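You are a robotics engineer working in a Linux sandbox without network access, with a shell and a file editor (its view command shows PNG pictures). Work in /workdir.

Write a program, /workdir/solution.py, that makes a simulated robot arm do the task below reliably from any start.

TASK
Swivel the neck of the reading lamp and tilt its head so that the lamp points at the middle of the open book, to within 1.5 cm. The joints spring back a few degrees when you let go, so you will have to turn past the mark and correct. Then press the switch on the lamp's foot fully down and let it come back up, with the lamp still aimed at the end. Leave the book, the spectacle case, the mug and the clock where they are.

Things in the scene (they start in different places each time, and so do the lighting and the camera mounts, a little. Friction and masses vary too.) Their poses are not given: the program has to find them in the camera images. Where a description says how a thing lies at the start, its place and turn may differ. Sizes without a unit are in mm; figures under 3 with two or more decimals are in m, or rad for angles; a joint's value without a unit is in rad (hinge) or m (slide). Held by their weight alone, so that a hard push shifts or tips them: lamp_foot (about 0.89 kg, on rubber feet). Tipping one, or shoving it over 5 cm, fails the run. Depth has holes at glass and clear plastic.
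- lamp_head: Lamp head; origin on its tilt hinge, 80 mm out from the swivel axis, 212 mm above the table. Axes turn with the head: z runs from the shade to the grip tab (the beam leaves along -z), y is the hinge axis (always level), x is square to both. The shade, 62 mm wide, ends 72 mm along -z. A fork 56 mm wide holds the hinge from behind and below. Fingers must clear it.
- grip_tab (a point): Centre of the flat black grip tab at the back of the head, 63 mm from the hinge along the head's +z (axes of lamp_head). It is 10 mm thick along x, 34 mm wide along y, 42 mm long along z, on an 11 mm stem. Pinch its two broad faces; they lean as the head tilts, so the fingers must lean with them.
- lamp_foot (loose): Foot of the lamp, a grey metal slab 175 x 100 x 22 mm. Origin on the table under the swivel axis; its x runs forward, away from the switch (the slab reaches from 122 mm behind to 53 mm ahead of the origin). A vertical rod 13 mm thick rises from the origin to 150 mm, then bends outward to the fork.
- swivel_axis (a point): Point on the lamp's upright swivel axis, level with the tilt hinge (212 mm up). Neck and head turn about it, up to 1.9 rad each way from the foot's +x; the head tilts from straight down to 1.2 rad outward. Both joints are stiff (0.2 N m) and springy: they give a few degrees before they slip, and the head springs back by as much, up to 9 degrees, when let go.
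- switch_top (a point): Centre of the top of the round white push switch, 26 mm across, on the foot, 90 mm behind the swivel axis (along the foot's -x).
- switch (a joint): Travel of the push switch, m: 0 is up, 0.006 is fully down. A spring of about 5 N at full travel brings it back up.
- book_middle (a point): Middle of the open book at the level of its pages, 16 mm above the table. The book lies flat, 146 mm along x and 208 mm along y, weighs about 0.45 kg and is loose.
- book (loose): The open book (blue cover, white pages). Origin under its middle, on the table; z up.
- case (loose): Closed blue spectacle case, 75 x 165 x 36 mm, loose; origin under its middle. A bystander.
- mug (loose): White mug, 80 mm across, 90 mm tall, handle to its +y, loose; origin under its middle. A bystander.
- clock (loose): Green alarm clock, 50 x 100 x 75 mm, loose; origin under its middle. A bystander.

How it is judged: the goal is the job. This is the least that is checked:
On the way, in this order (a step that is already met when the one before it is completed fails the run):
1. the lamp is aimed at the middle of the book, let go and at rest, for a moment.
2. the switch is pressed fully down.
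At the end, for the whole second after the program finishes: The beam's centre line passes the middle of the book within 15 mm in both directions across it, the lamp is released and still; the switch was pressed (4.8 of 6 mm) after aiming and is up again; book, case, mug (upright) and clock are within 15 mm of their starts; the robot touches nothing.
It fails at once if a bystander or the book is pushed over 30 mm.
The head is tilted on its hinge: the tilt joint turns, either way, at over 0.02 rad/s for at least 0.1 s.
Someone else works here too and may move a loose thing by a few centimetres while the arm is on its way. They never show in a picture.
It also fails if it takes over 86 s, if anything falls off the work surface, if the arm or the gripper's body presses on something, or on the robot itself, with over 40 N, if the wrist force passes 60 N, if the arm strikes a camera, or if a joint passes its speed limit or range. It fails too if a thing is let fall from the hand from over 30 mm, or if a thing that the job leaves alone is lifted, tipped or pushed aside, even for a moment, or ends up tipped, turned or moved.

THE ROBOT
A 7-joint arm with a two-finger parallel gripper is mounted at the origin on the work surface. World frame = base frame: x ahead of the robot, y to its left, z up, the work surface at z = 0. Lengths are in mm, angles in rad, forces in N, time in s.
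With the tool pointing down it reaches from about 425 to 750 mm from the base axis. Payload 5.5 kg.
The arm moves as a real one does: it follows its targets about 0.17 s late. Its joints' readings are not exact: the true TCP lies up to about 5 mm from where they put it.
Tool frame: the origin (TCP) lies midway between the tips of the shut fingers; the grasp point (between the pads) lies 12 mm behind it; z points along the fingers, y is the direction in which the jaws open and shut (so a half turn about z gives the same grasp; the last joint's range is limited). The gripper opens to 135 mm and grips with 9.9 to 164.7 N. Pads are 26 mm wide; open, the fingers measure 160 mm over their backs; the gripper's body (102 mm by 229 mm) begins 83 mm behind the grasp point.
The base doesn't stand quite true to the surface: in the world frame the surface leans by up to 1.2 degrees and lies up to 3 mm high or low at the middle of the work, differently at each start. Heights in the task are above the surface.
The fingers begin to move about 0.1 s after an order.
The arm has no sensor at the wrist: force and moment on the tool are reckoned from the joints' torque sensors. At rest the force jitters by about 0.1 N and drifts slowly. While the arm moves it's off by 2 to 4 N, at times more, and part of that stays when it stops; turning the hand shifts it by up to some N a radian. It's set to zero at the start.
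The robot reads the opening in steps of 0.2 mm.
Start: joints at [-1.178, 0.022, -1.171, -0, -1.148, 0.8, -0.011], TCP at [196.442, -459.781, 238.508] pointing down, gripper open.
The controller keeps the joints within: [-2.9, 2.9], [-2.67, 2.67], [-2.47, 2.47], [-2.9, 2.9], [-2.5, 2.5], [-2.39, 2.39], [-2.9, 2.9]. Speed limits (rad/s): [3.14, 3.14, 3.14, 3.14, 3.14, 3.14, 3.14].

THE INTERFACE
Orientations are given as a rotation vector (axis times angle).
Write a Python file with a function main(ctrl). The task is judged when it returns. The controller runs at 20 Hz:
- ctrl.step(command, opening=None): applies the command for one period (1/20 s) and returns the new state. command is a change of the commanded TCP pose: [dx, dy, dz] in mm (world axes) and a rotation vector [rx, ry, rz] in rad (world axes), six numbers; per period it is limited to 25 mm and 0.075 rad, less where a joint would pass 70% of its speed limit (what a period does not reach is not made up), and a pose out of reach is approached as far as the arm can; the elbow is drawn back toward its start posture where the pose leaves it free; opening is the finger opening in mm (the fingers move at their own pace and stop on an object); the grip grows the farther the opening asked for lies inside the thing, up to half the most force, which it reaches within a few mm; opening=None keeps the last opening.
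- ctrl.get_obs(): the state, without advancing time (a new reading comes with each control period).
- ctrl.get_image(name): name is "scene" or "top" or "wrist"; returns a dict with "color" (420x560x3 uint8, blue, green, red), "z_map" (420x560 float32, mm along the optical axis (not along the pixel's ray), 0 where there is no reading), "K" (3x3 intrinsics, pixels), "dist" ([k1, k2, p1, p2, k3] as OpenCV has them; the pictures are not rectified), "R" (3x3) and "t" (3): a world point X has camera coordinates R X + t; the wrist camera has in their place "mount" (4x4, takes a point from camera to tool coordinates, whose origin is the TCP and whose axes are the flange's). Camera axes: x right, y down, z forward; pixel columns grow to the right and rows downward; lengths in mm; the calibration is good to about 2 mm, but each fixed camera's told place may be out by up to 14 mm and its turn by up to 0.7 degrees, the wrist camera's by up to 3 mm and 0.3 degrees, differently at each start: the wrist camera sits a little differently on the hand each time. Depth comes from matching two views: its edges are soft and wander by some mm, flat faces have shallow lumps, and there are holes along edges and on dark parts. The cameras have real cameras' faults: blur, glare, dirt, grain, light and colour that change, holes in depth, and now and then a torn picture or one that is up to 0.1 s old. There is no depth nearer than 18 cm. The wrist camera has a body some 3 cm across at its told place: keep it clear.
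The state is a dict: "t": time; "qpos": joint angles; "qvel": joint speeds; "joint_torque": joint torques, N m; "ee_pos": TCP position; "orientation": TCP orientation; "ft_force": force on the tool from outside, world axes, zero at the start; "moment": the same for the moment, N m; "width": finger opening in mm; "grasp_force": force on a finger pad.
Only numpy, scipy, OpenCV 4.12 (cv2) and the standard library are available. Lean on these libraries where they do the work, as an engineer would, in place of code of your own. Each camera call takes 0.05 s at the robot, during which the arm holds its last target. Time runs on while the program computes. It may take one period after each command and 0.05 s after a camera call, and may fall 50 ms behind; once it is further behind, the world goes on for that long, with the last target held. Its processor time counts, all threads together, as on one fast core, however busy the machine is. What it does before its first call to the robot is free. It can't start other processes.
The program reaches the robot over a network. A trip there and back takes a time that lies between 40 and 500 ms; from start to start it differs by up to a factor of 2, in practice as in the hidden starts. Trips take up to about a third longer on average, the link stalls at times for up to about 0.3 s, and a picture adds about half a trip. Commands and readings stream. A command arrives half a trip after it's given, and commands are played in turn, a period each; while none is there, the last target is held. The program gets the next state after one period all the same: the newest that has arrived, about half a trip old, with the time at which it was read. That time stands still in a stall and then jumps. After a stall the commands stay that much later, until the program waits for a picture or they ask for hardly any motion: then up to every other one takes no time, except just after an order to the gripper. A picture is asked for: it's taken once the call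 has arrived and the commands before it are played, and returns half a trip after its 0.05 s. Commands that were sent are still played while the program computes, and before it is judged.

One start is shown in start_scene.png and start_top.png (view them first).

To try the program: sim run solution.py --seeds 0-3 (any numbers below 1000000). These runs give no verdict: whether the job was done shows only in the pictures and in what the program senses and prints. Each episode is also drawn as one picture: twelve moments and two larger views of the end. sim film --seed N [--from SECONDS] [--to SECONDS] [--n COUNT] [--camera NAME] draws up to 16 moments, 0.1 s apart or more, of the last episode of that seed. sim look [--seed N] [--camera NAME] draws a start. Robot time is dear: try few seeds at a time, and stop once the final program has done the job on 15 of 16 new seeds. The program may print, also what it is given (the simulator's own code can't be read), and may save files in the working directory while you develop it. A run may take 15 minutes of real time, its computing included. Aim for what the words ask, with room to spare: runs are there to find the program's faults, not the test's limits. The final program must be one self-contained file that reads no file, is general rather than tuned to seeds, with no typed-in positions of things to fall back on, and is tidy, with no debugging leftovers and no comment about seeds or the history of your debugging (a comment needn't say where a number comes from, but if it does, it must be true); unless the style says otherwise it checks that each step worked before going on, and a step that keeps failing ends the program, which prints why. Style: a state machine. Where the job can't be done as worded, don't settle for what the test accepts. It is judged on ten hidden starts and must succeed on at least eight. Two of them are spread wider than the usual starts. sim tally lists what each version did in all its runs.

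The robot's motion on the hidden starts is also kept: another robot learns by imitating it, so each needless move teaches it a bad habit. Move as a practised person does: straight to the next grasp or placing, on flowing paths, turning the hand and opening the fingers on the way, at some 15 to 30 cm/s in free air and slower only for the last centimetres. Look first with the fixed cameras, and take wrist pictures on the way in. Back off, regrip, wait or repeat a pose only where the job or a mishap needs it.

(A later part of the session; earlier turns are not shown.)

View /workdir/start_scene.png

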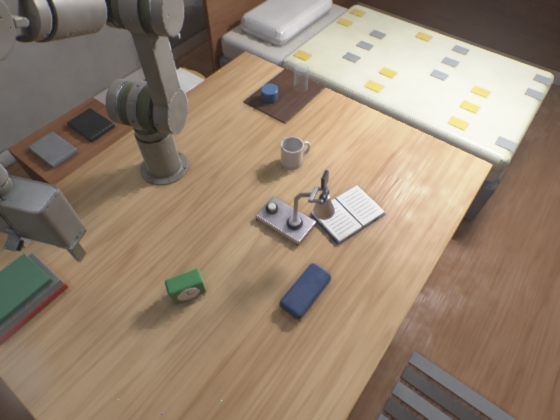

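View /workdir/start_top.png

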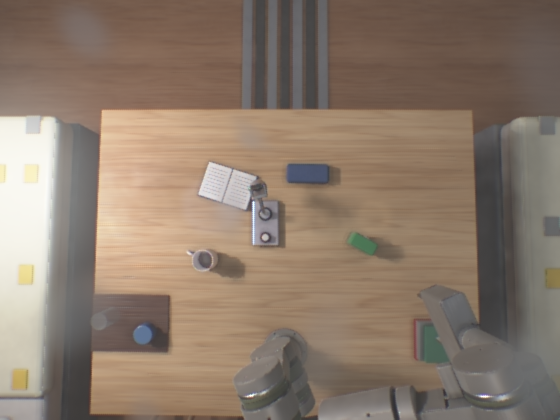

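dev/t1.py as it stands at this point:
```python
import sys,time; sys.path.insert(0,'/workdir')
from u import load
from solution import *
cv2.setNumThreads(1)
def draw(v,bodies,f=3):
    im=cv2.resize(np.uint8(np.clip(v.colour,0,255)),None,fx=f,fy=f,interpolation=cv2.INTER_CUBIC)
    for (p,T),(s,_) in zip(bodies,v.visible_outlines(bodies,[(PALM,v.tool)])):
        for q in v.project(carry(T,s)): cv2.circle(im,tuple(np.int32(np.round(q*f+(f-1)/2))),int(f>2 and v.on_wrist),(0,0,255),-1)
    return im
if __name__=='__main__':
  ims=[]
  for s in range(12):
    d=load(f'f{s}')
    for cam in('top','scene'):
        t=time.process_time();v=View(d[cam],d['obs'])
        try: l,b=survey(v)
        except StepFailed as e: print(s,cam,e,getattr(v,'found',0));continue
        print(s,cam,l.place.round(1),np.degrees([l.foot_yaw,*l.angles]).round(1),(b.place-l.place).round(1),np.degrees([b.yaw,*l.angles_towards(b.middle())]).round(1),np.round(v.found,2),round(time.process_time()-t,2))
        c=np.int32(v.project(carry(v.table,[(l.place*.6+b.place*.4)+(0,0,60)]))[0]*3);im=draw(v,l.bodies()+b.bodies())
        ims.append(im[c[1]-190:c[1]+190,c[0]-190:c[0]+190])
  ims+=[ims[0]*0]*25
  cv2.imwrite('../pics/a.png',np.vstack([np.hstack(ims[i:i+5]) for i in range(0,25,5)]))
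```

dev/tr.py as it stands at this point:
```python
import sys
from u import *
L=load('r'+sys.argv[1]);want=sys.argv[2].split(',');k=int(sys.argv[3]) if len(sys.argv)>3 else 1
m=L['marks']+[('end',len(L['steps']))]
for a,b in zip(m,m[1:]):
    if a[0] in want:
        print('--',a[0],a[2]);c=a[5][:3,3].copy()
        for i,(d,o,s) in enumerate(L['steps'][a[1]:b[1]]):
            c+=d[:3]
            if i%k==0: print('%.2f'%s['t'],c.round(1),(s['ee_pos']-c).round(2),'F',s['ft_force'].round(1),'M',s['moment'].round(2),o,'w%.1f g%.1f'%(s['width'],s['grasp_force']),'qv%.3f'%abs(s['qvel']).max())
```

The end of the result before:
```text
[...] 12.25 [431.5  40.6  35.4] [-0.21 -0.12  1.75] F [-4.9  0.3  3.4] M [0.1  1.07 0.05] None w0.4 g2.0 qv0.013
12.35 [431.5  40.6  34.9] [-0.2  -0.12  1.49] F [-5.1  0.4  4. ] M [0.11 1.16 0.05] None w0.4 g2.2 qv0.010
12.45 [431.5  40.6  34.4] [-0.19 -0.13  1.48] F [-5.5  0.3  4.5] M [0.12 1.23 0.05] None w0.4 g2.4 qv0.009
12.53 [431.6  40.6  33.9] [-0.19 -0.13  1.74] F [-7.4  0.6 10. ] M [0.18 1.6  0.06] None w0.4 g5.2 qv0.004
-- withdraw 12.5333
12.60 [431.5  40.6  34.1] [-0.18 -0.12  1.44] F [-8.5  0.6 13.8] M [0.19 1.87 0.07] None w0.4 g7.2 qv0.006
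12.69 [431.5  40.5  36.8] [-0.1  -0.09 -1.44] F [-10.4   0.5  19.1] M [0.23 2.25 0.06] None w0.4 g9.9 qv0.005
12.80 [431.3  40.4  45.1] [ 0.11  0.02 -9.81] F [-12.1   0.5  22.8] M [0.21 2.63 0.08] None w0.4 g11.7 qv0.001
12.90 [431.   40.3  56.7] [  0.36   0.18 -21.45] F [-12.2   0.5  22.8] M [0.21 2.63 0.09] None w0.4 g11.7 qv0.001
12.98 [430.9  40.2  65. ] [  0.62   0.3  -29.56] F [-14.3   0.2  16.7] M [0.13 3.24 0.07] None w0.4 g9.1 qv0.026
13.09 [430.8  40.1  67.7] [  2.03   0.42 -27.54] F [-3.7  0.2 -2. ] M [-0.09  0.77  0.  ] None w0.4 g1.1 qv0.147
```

```bash
cd /workdir/dev; cat > ov.py <<'E'
from t1 import *
ims=[]
for s in sys.argv[1].split(','):
    L=load('r'+s);marks=L['marks'];shift=None;mi=0
    for n,st,im,o in L['ims']:
        v=View(im,o)
        if n=='wrist' and st!='verify':
            sh=fit_mount(v)
            if shift is None: shift=sh
            v.camera[:3,3]+=v.tool[:3,:3]@shift
            m=next(m for m in marks if m[2]>=o['t']);l=Lamp(**m[3]);b=Book(**m[4])
            print(s,st,'mount',sh.round(1),'foot',l.frames()[0][:3,3].round(1),'z',l.place[2].round(1),'hinge',l.frames()[2][:3,3].round(1),np.degrees([l.foot_yaw,*l.angles]).round(1),'book',b.middle().round(1),b.place[2].round(1),np.degrees(l.table[:2,2]).round(2))
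            ims.append(draw(v,l.bodies()+b.bodies())[90:900,450:1410])
        if n=='scene' and st=='verify' and len(sys.argv)>2:
            l,b=survey(v,l,b);ims.append(draw(v,l.bodies()+b.bodies(),4)[400:1210,700:1660])
ims+=[ims[0]*0]
cv2.imwrite('../pics/a.png',np.vstack([np.hstack(ims[i:i+2]) for i in range(0,len(ims)-1,2)]))
E
python3 ov.py 0,2,3,4; python3 ov.py 1 s;  python3 tr.py 1 turn,release 2 | head -36
```

View /workdir/pics/a.png

```text
0 sight mount [ 1.3 -0.8  1.1] foot [508.2 -20.9   2.9] z 0.9 hinge [588.5 -33.  214.5] [-14.2  -6.4  15.8] book [684.4 124.7  19.3] -0.3 [ 0.21 -0.88]
0 check mount [ 0.9 -0.8  1.1] foot [510.5 -22.3   5.2] z 0.9 hinge [574.5  22.7 217.8] [-14.3  36.8  37. ] book [686.5 123.1  22.1] -0.3 [-0.02 -0.78]
0 check mount [ 0.9 -0.8  1.4] foot [512.7 -24.3   4.9] z 0.9 hinge [573.1  25.2 217.6] [-14.6  40.8  36.9] book [686.7 123.   21.8] -0.3 [-0.05 -0.75]
2 sight mount [ 1.7 -0.3  1.1] foot [528.4  32.3   0.1] z 0.1 hinge [605.8  14.7 212.3] [-15.5  -9.7  13.6] book [669.5 162.5  19.6] 0.1 [-0.38 -1.12]
2 check mount [ 1.5 -0.3  1.1] foot [529.2  34.1   1.5] z 0.1 hinge [587.5  82.8 214.9] [-13.9  42.1  32. ] book [667.2 156.4  20.3] -0.6 [-0.29 -1.33]
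2 check mount [ 1.6 -0.3  1.1] foot [533.4  34.2   2.7] z 2.0 hinge [592.3  82.1 216.2] [-11.1  41.3  30.3] book [668.9 150.   18.3] -1.8 [-0.32 -1.32]
2 check mount [ 1.9 -0.3  0.4] foot [532.7  34.3   2.5] z 1.9 hinge [593.6  79.7 216. ] [-11.5  39.1  27.3] book [669.3 150.   17.9] -2.1 [-0.33 -1.32]
3 sight mount [-0.7  0.1  2.4] foot [518.3  46.1  -1.9] z 0.1 hinge [593.   32.7 211.6] [ 4.5 -7.2  9.6] book [ 650.9 -117.6   13.4] -1.0 [-1.25 -0.89]
3 check mount [-0.7  0.2  2.4] foot [518.4  41.1  -3.7] z 0.2 hinge [564.3 -23.7 208.5] [  0.  -50.8  32.6] book [ 647.5 -119.7   11.7] -1.1 [-1.26 -0.76]
4 sight mount [-1.1  0.1 -1.2] foot [566.7 -62.2   2.7] z 1.0 hinge [648.1 -75.3 213.8] [-12.2  -9.6   9.4] book [742.8  54.6  15.4] -0.2 [0.67 0.05]
4 check mount [-1.3  0.  -1.5] foot [569.  -62.2   5.2] z 1.0 hinge [637.3 -18.2 216.7] [-12.3  33.3  34.1] book [745.5  54.8  18.3] -0.6 [0.4  0.01]
1 sight mount [0.6 2.2 1.7] foot [558.2  -4.1  -0.9] z 0.4 hinge [640.8   7.2 209.8] [13.   8.5 10.1] book [666.8 190.1  12.5] -0.8 [ 0.94 -0.1 ]
1 check mount [0.5 2.2 1.5] foot [559.7  -3.8   1.5] z 0.4 hinge [601.8  65.3 213.1] [14.  60.6 38.8] book [669.3 190.   15.5] -0.7 [ 0.76 -0.18]
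1 check mount [0.8 2.2 1.4] foot [559.6  -3.    1. ] z 0.6 hinge [601.7  65.9 212.7] [13.  60.7 38.5] book [669.1 190.6  14.6] -1.1 [ 0.82 -0.23]
1 check mount [1.  2.2 0.8] foot [559.4  -3.    0.8] z 0.6 hinge [601.5  66.1 212.5] [12.8 60.8 36.1] book [668.9 190.5  14.3] -1.0 [ 0.8 -0.2]
-- turn 5.4083
5.45 [632.5   5.8 262.1] [ 0.75 -0.67  0.42] F [-0.6  0.4  3.1] M [0.35 0.16 0.06] None w9.9 g21.8 qv0.001
5.55 [632.2   6.2 262. ] [ 1.11 -1.09  0.55] F [-0.5  0.4  3.1] M [0.34 0.14 0.06] None w9.9 g21.9 qv0.001
5.66 [631.4   7.3 261.8] [ 1.89 -2.23  0.73] F [-0.6  0.4  3.1] M [0.34 0.14 0.06] None w9.9 g21.9 qv0.001
5.77 [629.9   9.4 261.6] [ 4.32 -3.91 -0.  ] F [ 1.7  0.1 11.9] M [ 0.45 -1.07  0.07] None w9.9 g22.4 qv0.069
5.85 [627.4  12.1 261.6] [ 8.61 -5.29 -1.65] F [ 4.5 -0.4 18.8] M [ 0.42 -2.21  0.07] None w9.9 g23.8 qv0.131
5.97 [624.   14.9 261.9] [12.64 -5.5  -2.36] F [ 0.9 -0.8 14.3] M [ 0.03 -1.01  0.09] None w9.9 g21.8 qv0.303
6.07 [620.1  17.4 262.2] [15.1  -5.82 -2.79] F [ 3.1 -1.  14.9] M [ 0.03 -1.2  -0.16] None w9.9 g22.1 qv0.455
6.16 [616.1  19.7 262.4] [16.59 -5.82 -2.77] F [ 2.7 -0.5 13.4] M [-0.01 -1.2  -0.19] None w9.9 g22.2 qv0.561
6.27 [612.3  21.8 262.4] [16.74 -5.26 -2.39] F [ 2.9  0.2 12.8] M [ 0.15 -1.25 -0.21] None w9.9 g22.3 qv0.641
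6.37 [608.7  23.8 262.3] [16.62 -4.92 -1.84] F [ 3.9  0.2 11.7] M [ 0.24 -1.41 -0.28] None w9.9 g22.5 qv0.690
6.47 [605.4  25.7 261.8] [16.21 -4.65 -1.17] F [ 5.4  0.9 11.4] M [ 0.42 -1.57 -0.35] None w9.9 g22.7 qv0.730
6.57 [602.3  27.5 261.2] [15.68 -4.42 -0.45] F [ 6.8  2.1 11.6] M [ 0.61 -1.75 -0.45] None w9.9 g23.1 qv0.765
6.66 [599.4  29.2 260.4] [15.47 -4.35  0.24] F [ 6.8  2.4 12.5] M [ 0.84 -1.87 -0.43] None w9.9 g23.6 qv0.793
6.77 [596.6  30.8 259.5] [14.81 -3.92  0.84] F [ 6.8  2.  13.3] M [ 1.04 -2.01 -0.4 ] None w9.9 g24.3 qv0.820
6.87 [593.9  32.2 258.5] [14.56 -3.58  1.35] F [ 7.6  3.7 13.5] M [ 1.24 -2.18 -0.49] None w9.9 g25.3 qv0.837
6.97 [591.3  33.4 257.5] [14.43 -3.15  1.75] F [ 8.4  3.7 15. ] M [ 1.5  -2.3  -0.56] None w9.9 g26.4 qv0.848
7.07 [588.6  34.4 256.4] [14.41 -2.64  2.04] F [ 7.9  2.6 15.8] M [ 1.75 -2.4  -0.46] None w9.9 g27.7 qv0.850
7.17 [585.8  35.2 255.4] [15.19 -2.39  2.48] F [ 6.   3.7 13.3] M [ 1.67 -1.89 -0.41] None w9.9 g25.2 qv0.839
7.27 [582.8  35.9 254.2] [16.35 -3.13  4.35] F [2.7 1.8 5. ] M [ 0.3   0.1  -0.32] None w9.9 g22.5 qv0.823
7.36 [579.7  36.7 252.7] [16.43 -3.35  5.36] F [3.  2.9 7.2] M [ 0.81 -0.21 -0.3 ] None w9.9 g23.0 qv0.808
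7.46 [576.7  37.4 251.2] [16.73 -3.11  6.02] F [2.8 3.8 8.2] M [ 1.07 -0.44 -0.28] None w9.9 g23.6 qv0.781
7.57 [574.1  37.9 249.7] [16.24 -2.34  5.66] F [ 4.5  5.1 14.8] M [ 2.24 -1.28 -0.42] None w9.9 g28.3 qv0.747
7.67 [572.3  38.  248.9] [14.87 -0.31  3.71] F [ 7.5  6.2 21.8] M [ 3.89 -2.55 -0.56] None w10.2 g37.3 qv0.685
7.76 [571.3  37.6 248.7] [13.22  1.33  2.5 ] F [ 8.   6.2 24.4] M [ 4.24 -2.57 -0.67] None w10.2 g38.2 qv0.575
7.86 [571.1  37.  248.9] [11.11  2.56  1.27] F [ 7.8  6.4 24.5] M [ 4.5  -2.65 -0.65] None w10.4 g39.4 qv0.410
7.96 [571.1  36.3 249.2] [9.42 3.43 0.38] F [ 8.3  6.1 24.7] M [ 4.64 -2.64 -0.69] None w10.4 g40.1 qv0.239
8.06 [571.2  35.6 249.6] [ 8.35  3.88 -0.1 ] F [ 8.2  6.9 24.9] M [ 4.74 -2.6  -0.71] None w10.4 g40.3 qv0.111
-- release 8.1167
8.17 [571.2  35.2 249.7] [ 7.81  3.65 -0.1 ] F [ 8.4  7.7 24.6] M [ 4.74 -2.56 -0.75] 54.0 w10.4 g40.3 qv0.041
8.26 [571.2  35.2 249.7] [7.65 3.08 0.14] F [ 7.8  8.2 24. ] M [ 4.72 -2.52 -0.72] None w10.4 g40.2 qv0.020
8.37 [571.2  35.2 249.7] [ 7.27  2.32 -0.23] F [3.4 0.8 4.2] M [-0.48 -0.01 -0.46] None w13.7 g1.6 qv0.023
8.46 [571.2  35.2 249.7] [ 6.56  2.06 -0.86] F [2.1 1.  0.9] M [-1.04  0.47 -0.2 ] None w29.0 g0.0 qv0.053
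8.56 [571.2  35.2 249.7] [ 3.44  3.08 -0.85] F [1.4 1.  0.6] M [-1.02  0.54 -0.1 ] None w48.0 g0.0 qv0.036
-- turn 10.2417
10.28 [586.   36.2 254.6] [-0.47  0.01  0.44] F [0.  1.6 4.5] M [ 0.22 -0.13  0.11] None w9.9 g22.7 qv0.009
```

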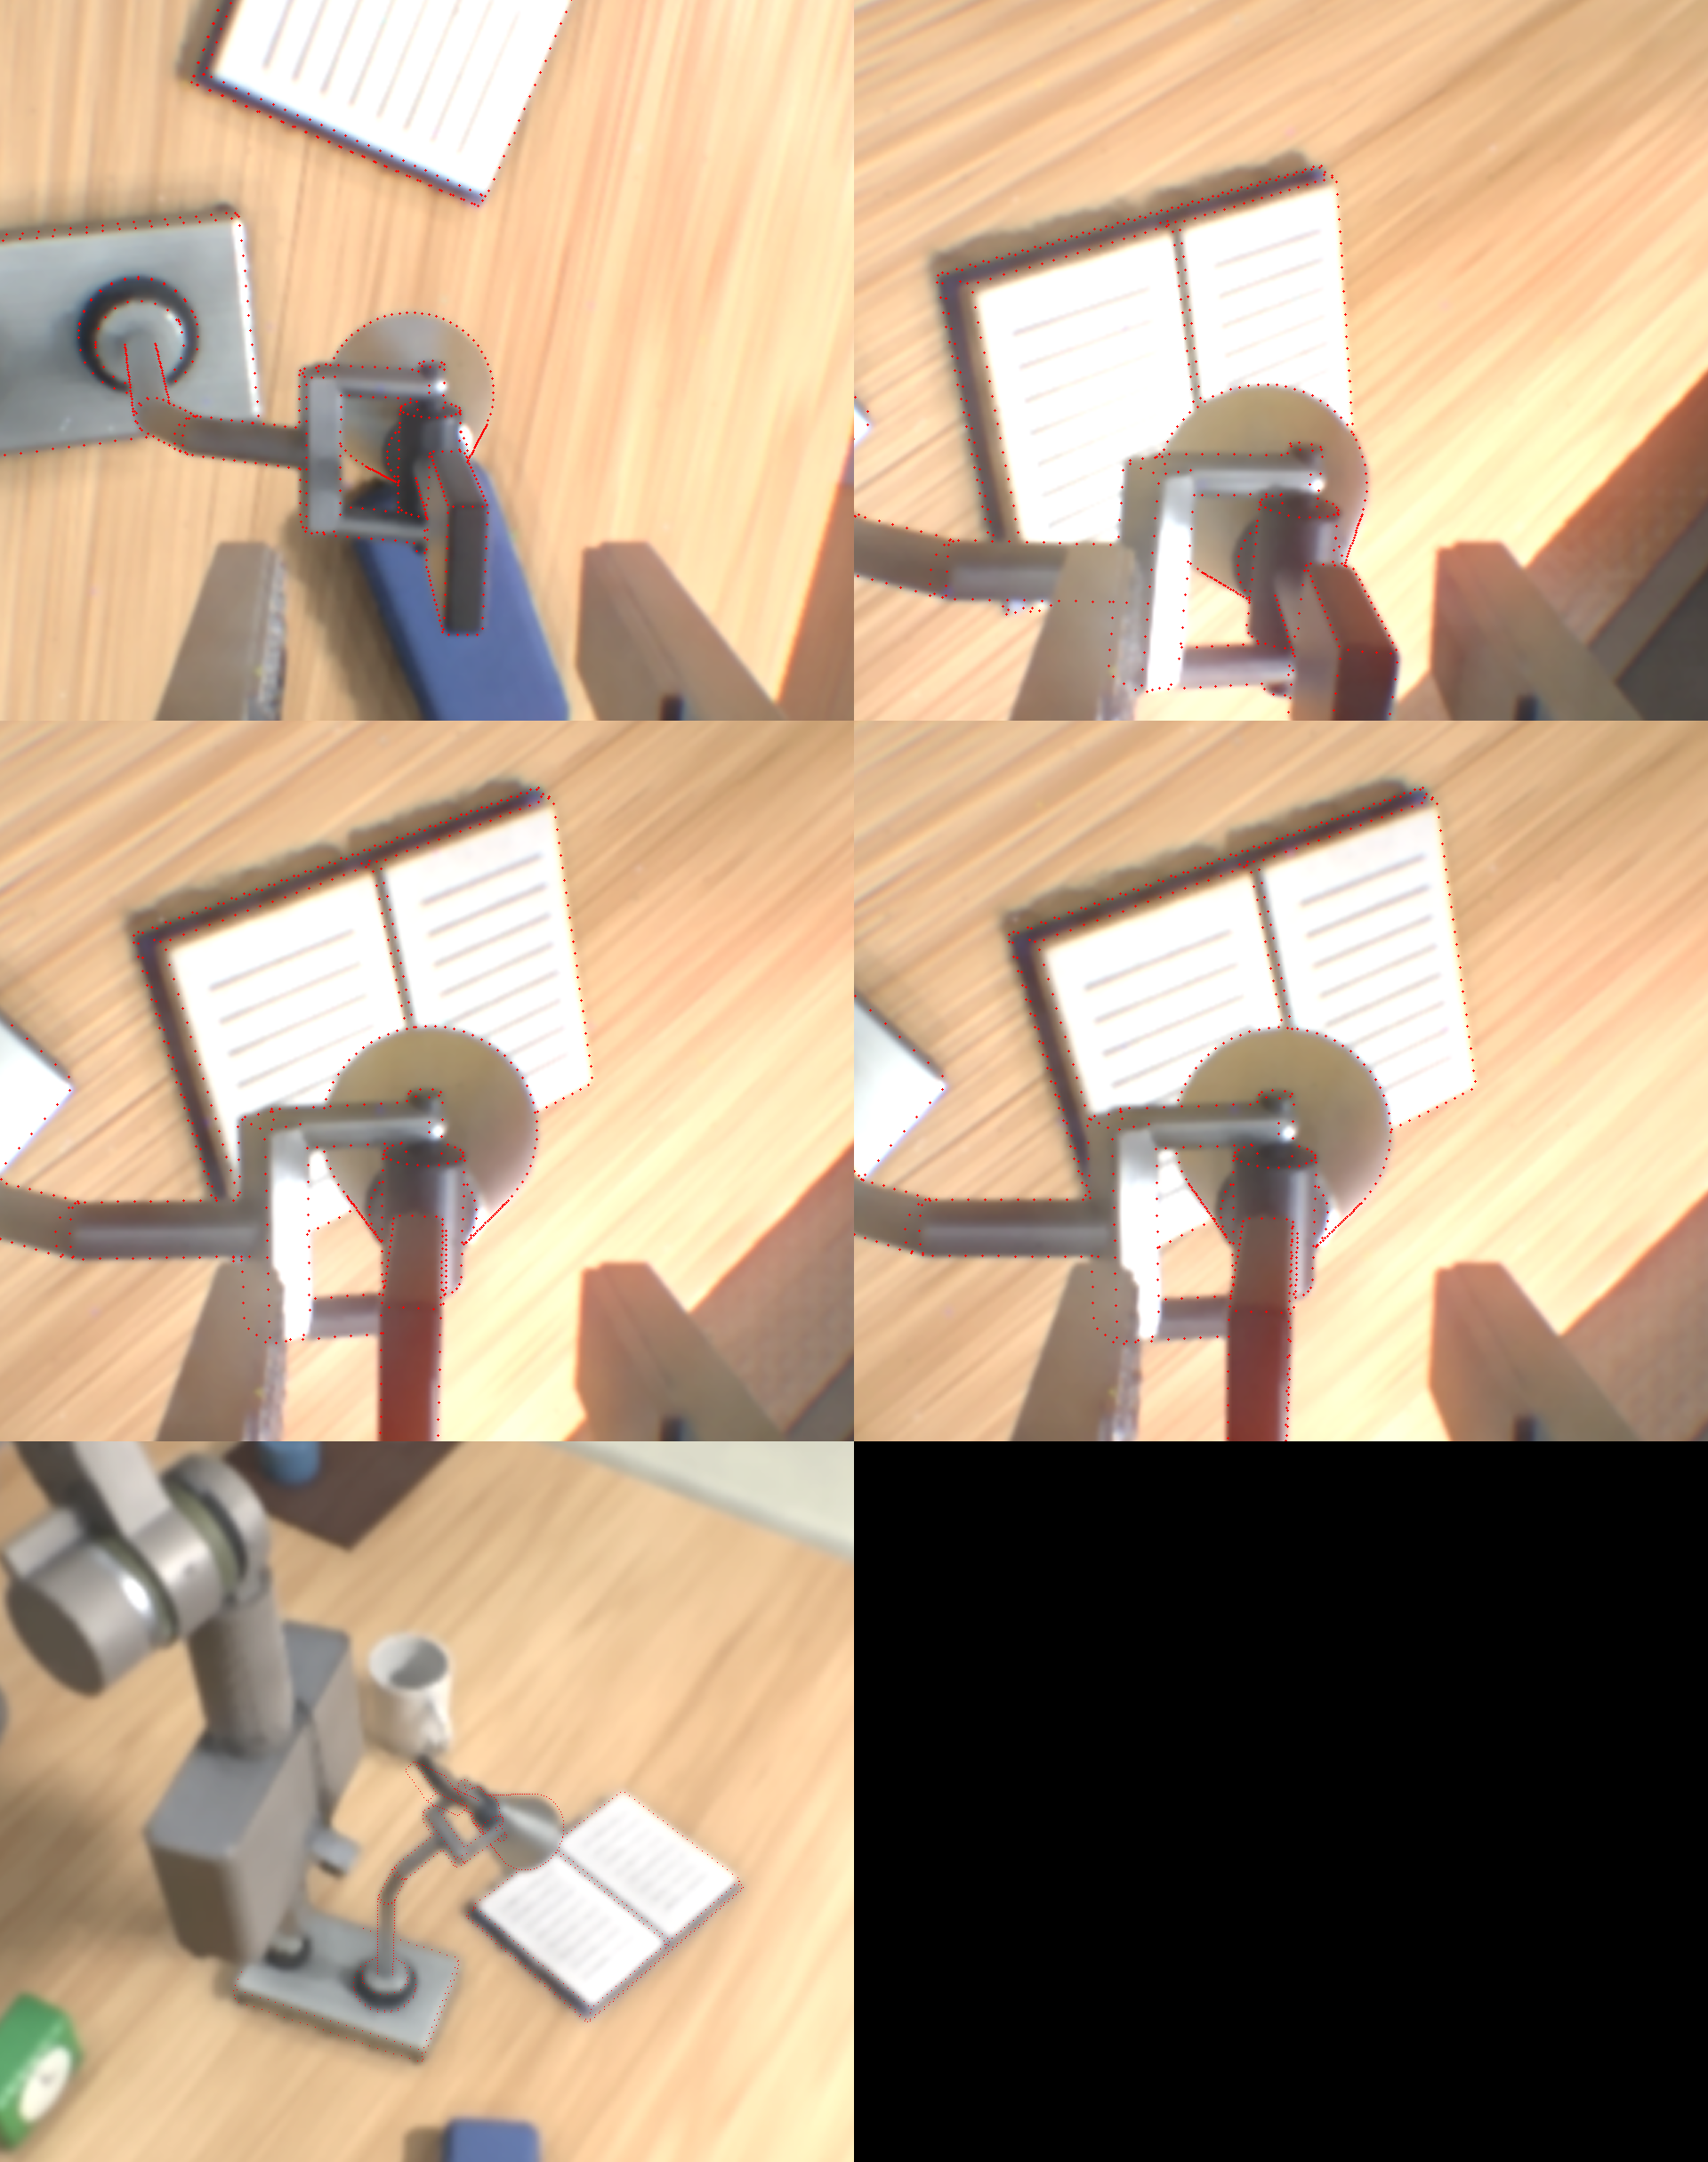

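```bash
cd /workdir/dev; sed -i 's/\[90:900,450:1410\])/[0:900,100:1380][::1,::1])/; s/^cv2.imwrite(\(.*\),np.vstack(\(.*\)))$/cv2.imwrite(\1,cv2.resize(np.vstack(\2),None,fx=.75,fy=.75,interpolation=cv2.INTER_AREA))/; s/\[400:1210,700:1660\]/[400:1300,600:1880]/' ov.py; python3 ov.py 2,3
```

View /workdir/pics/a.png

```text
2 sight mount [ 1.7 -0.3  1.1] foot [528.4  32.3   0.1] z 0.1 hinge [605.8  14.7 212.3] [-15.5  -9.7  13.6] book [669.5 162.5  19.6] 0.1 [-0.38 -1.12]
2 check mount [ 1.5 -0.3  1.1] foot [529.2  34.1   1.5] z 0.1 hinge [587.5  82.8 214.9] [-13.9  42.1  32. ] book [667.2 156.4  20.3] -0.6 [-0.29 -1.33]
2 check mount [ 1.6 -0.3  1.1] foot [533.4  34.2   2.7] z 2.0 hinge [592.3  82.1 216.2] [-11.1  41.3  30.3] book [668.9 150.   18.3] -1.8 [-0.32 -1.32]
2 check mount [ 1.9 -0.3  0.4] foot [532.7  34.3   2.5] z 1.9 hinge [593.6  79.7 216. ] [-11.5  39.1  27.3] book [669.3 150.   17.9] -2.1 [-0.33 -1.32]
3 sight mount [-0.7  0.1  2.4] foot [518.3  46.1  -1.9] z 0.1 hinge [593.   32.7 211.6] [ 4.5 -7.2  9.6] book [ 650.9 -117.6   13.4] -1.0 [-1.25 -0.89]
3 check mount [-0.7  0.2  2.4] foot [518.4  41.1  -3.7] z 0.2 hinge [564.3 -23.7 208.5] [  0.  -50.8  32.6] book [ 647.5 -119.7   11.7] -1.1 [-1.26 -0.76]
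```

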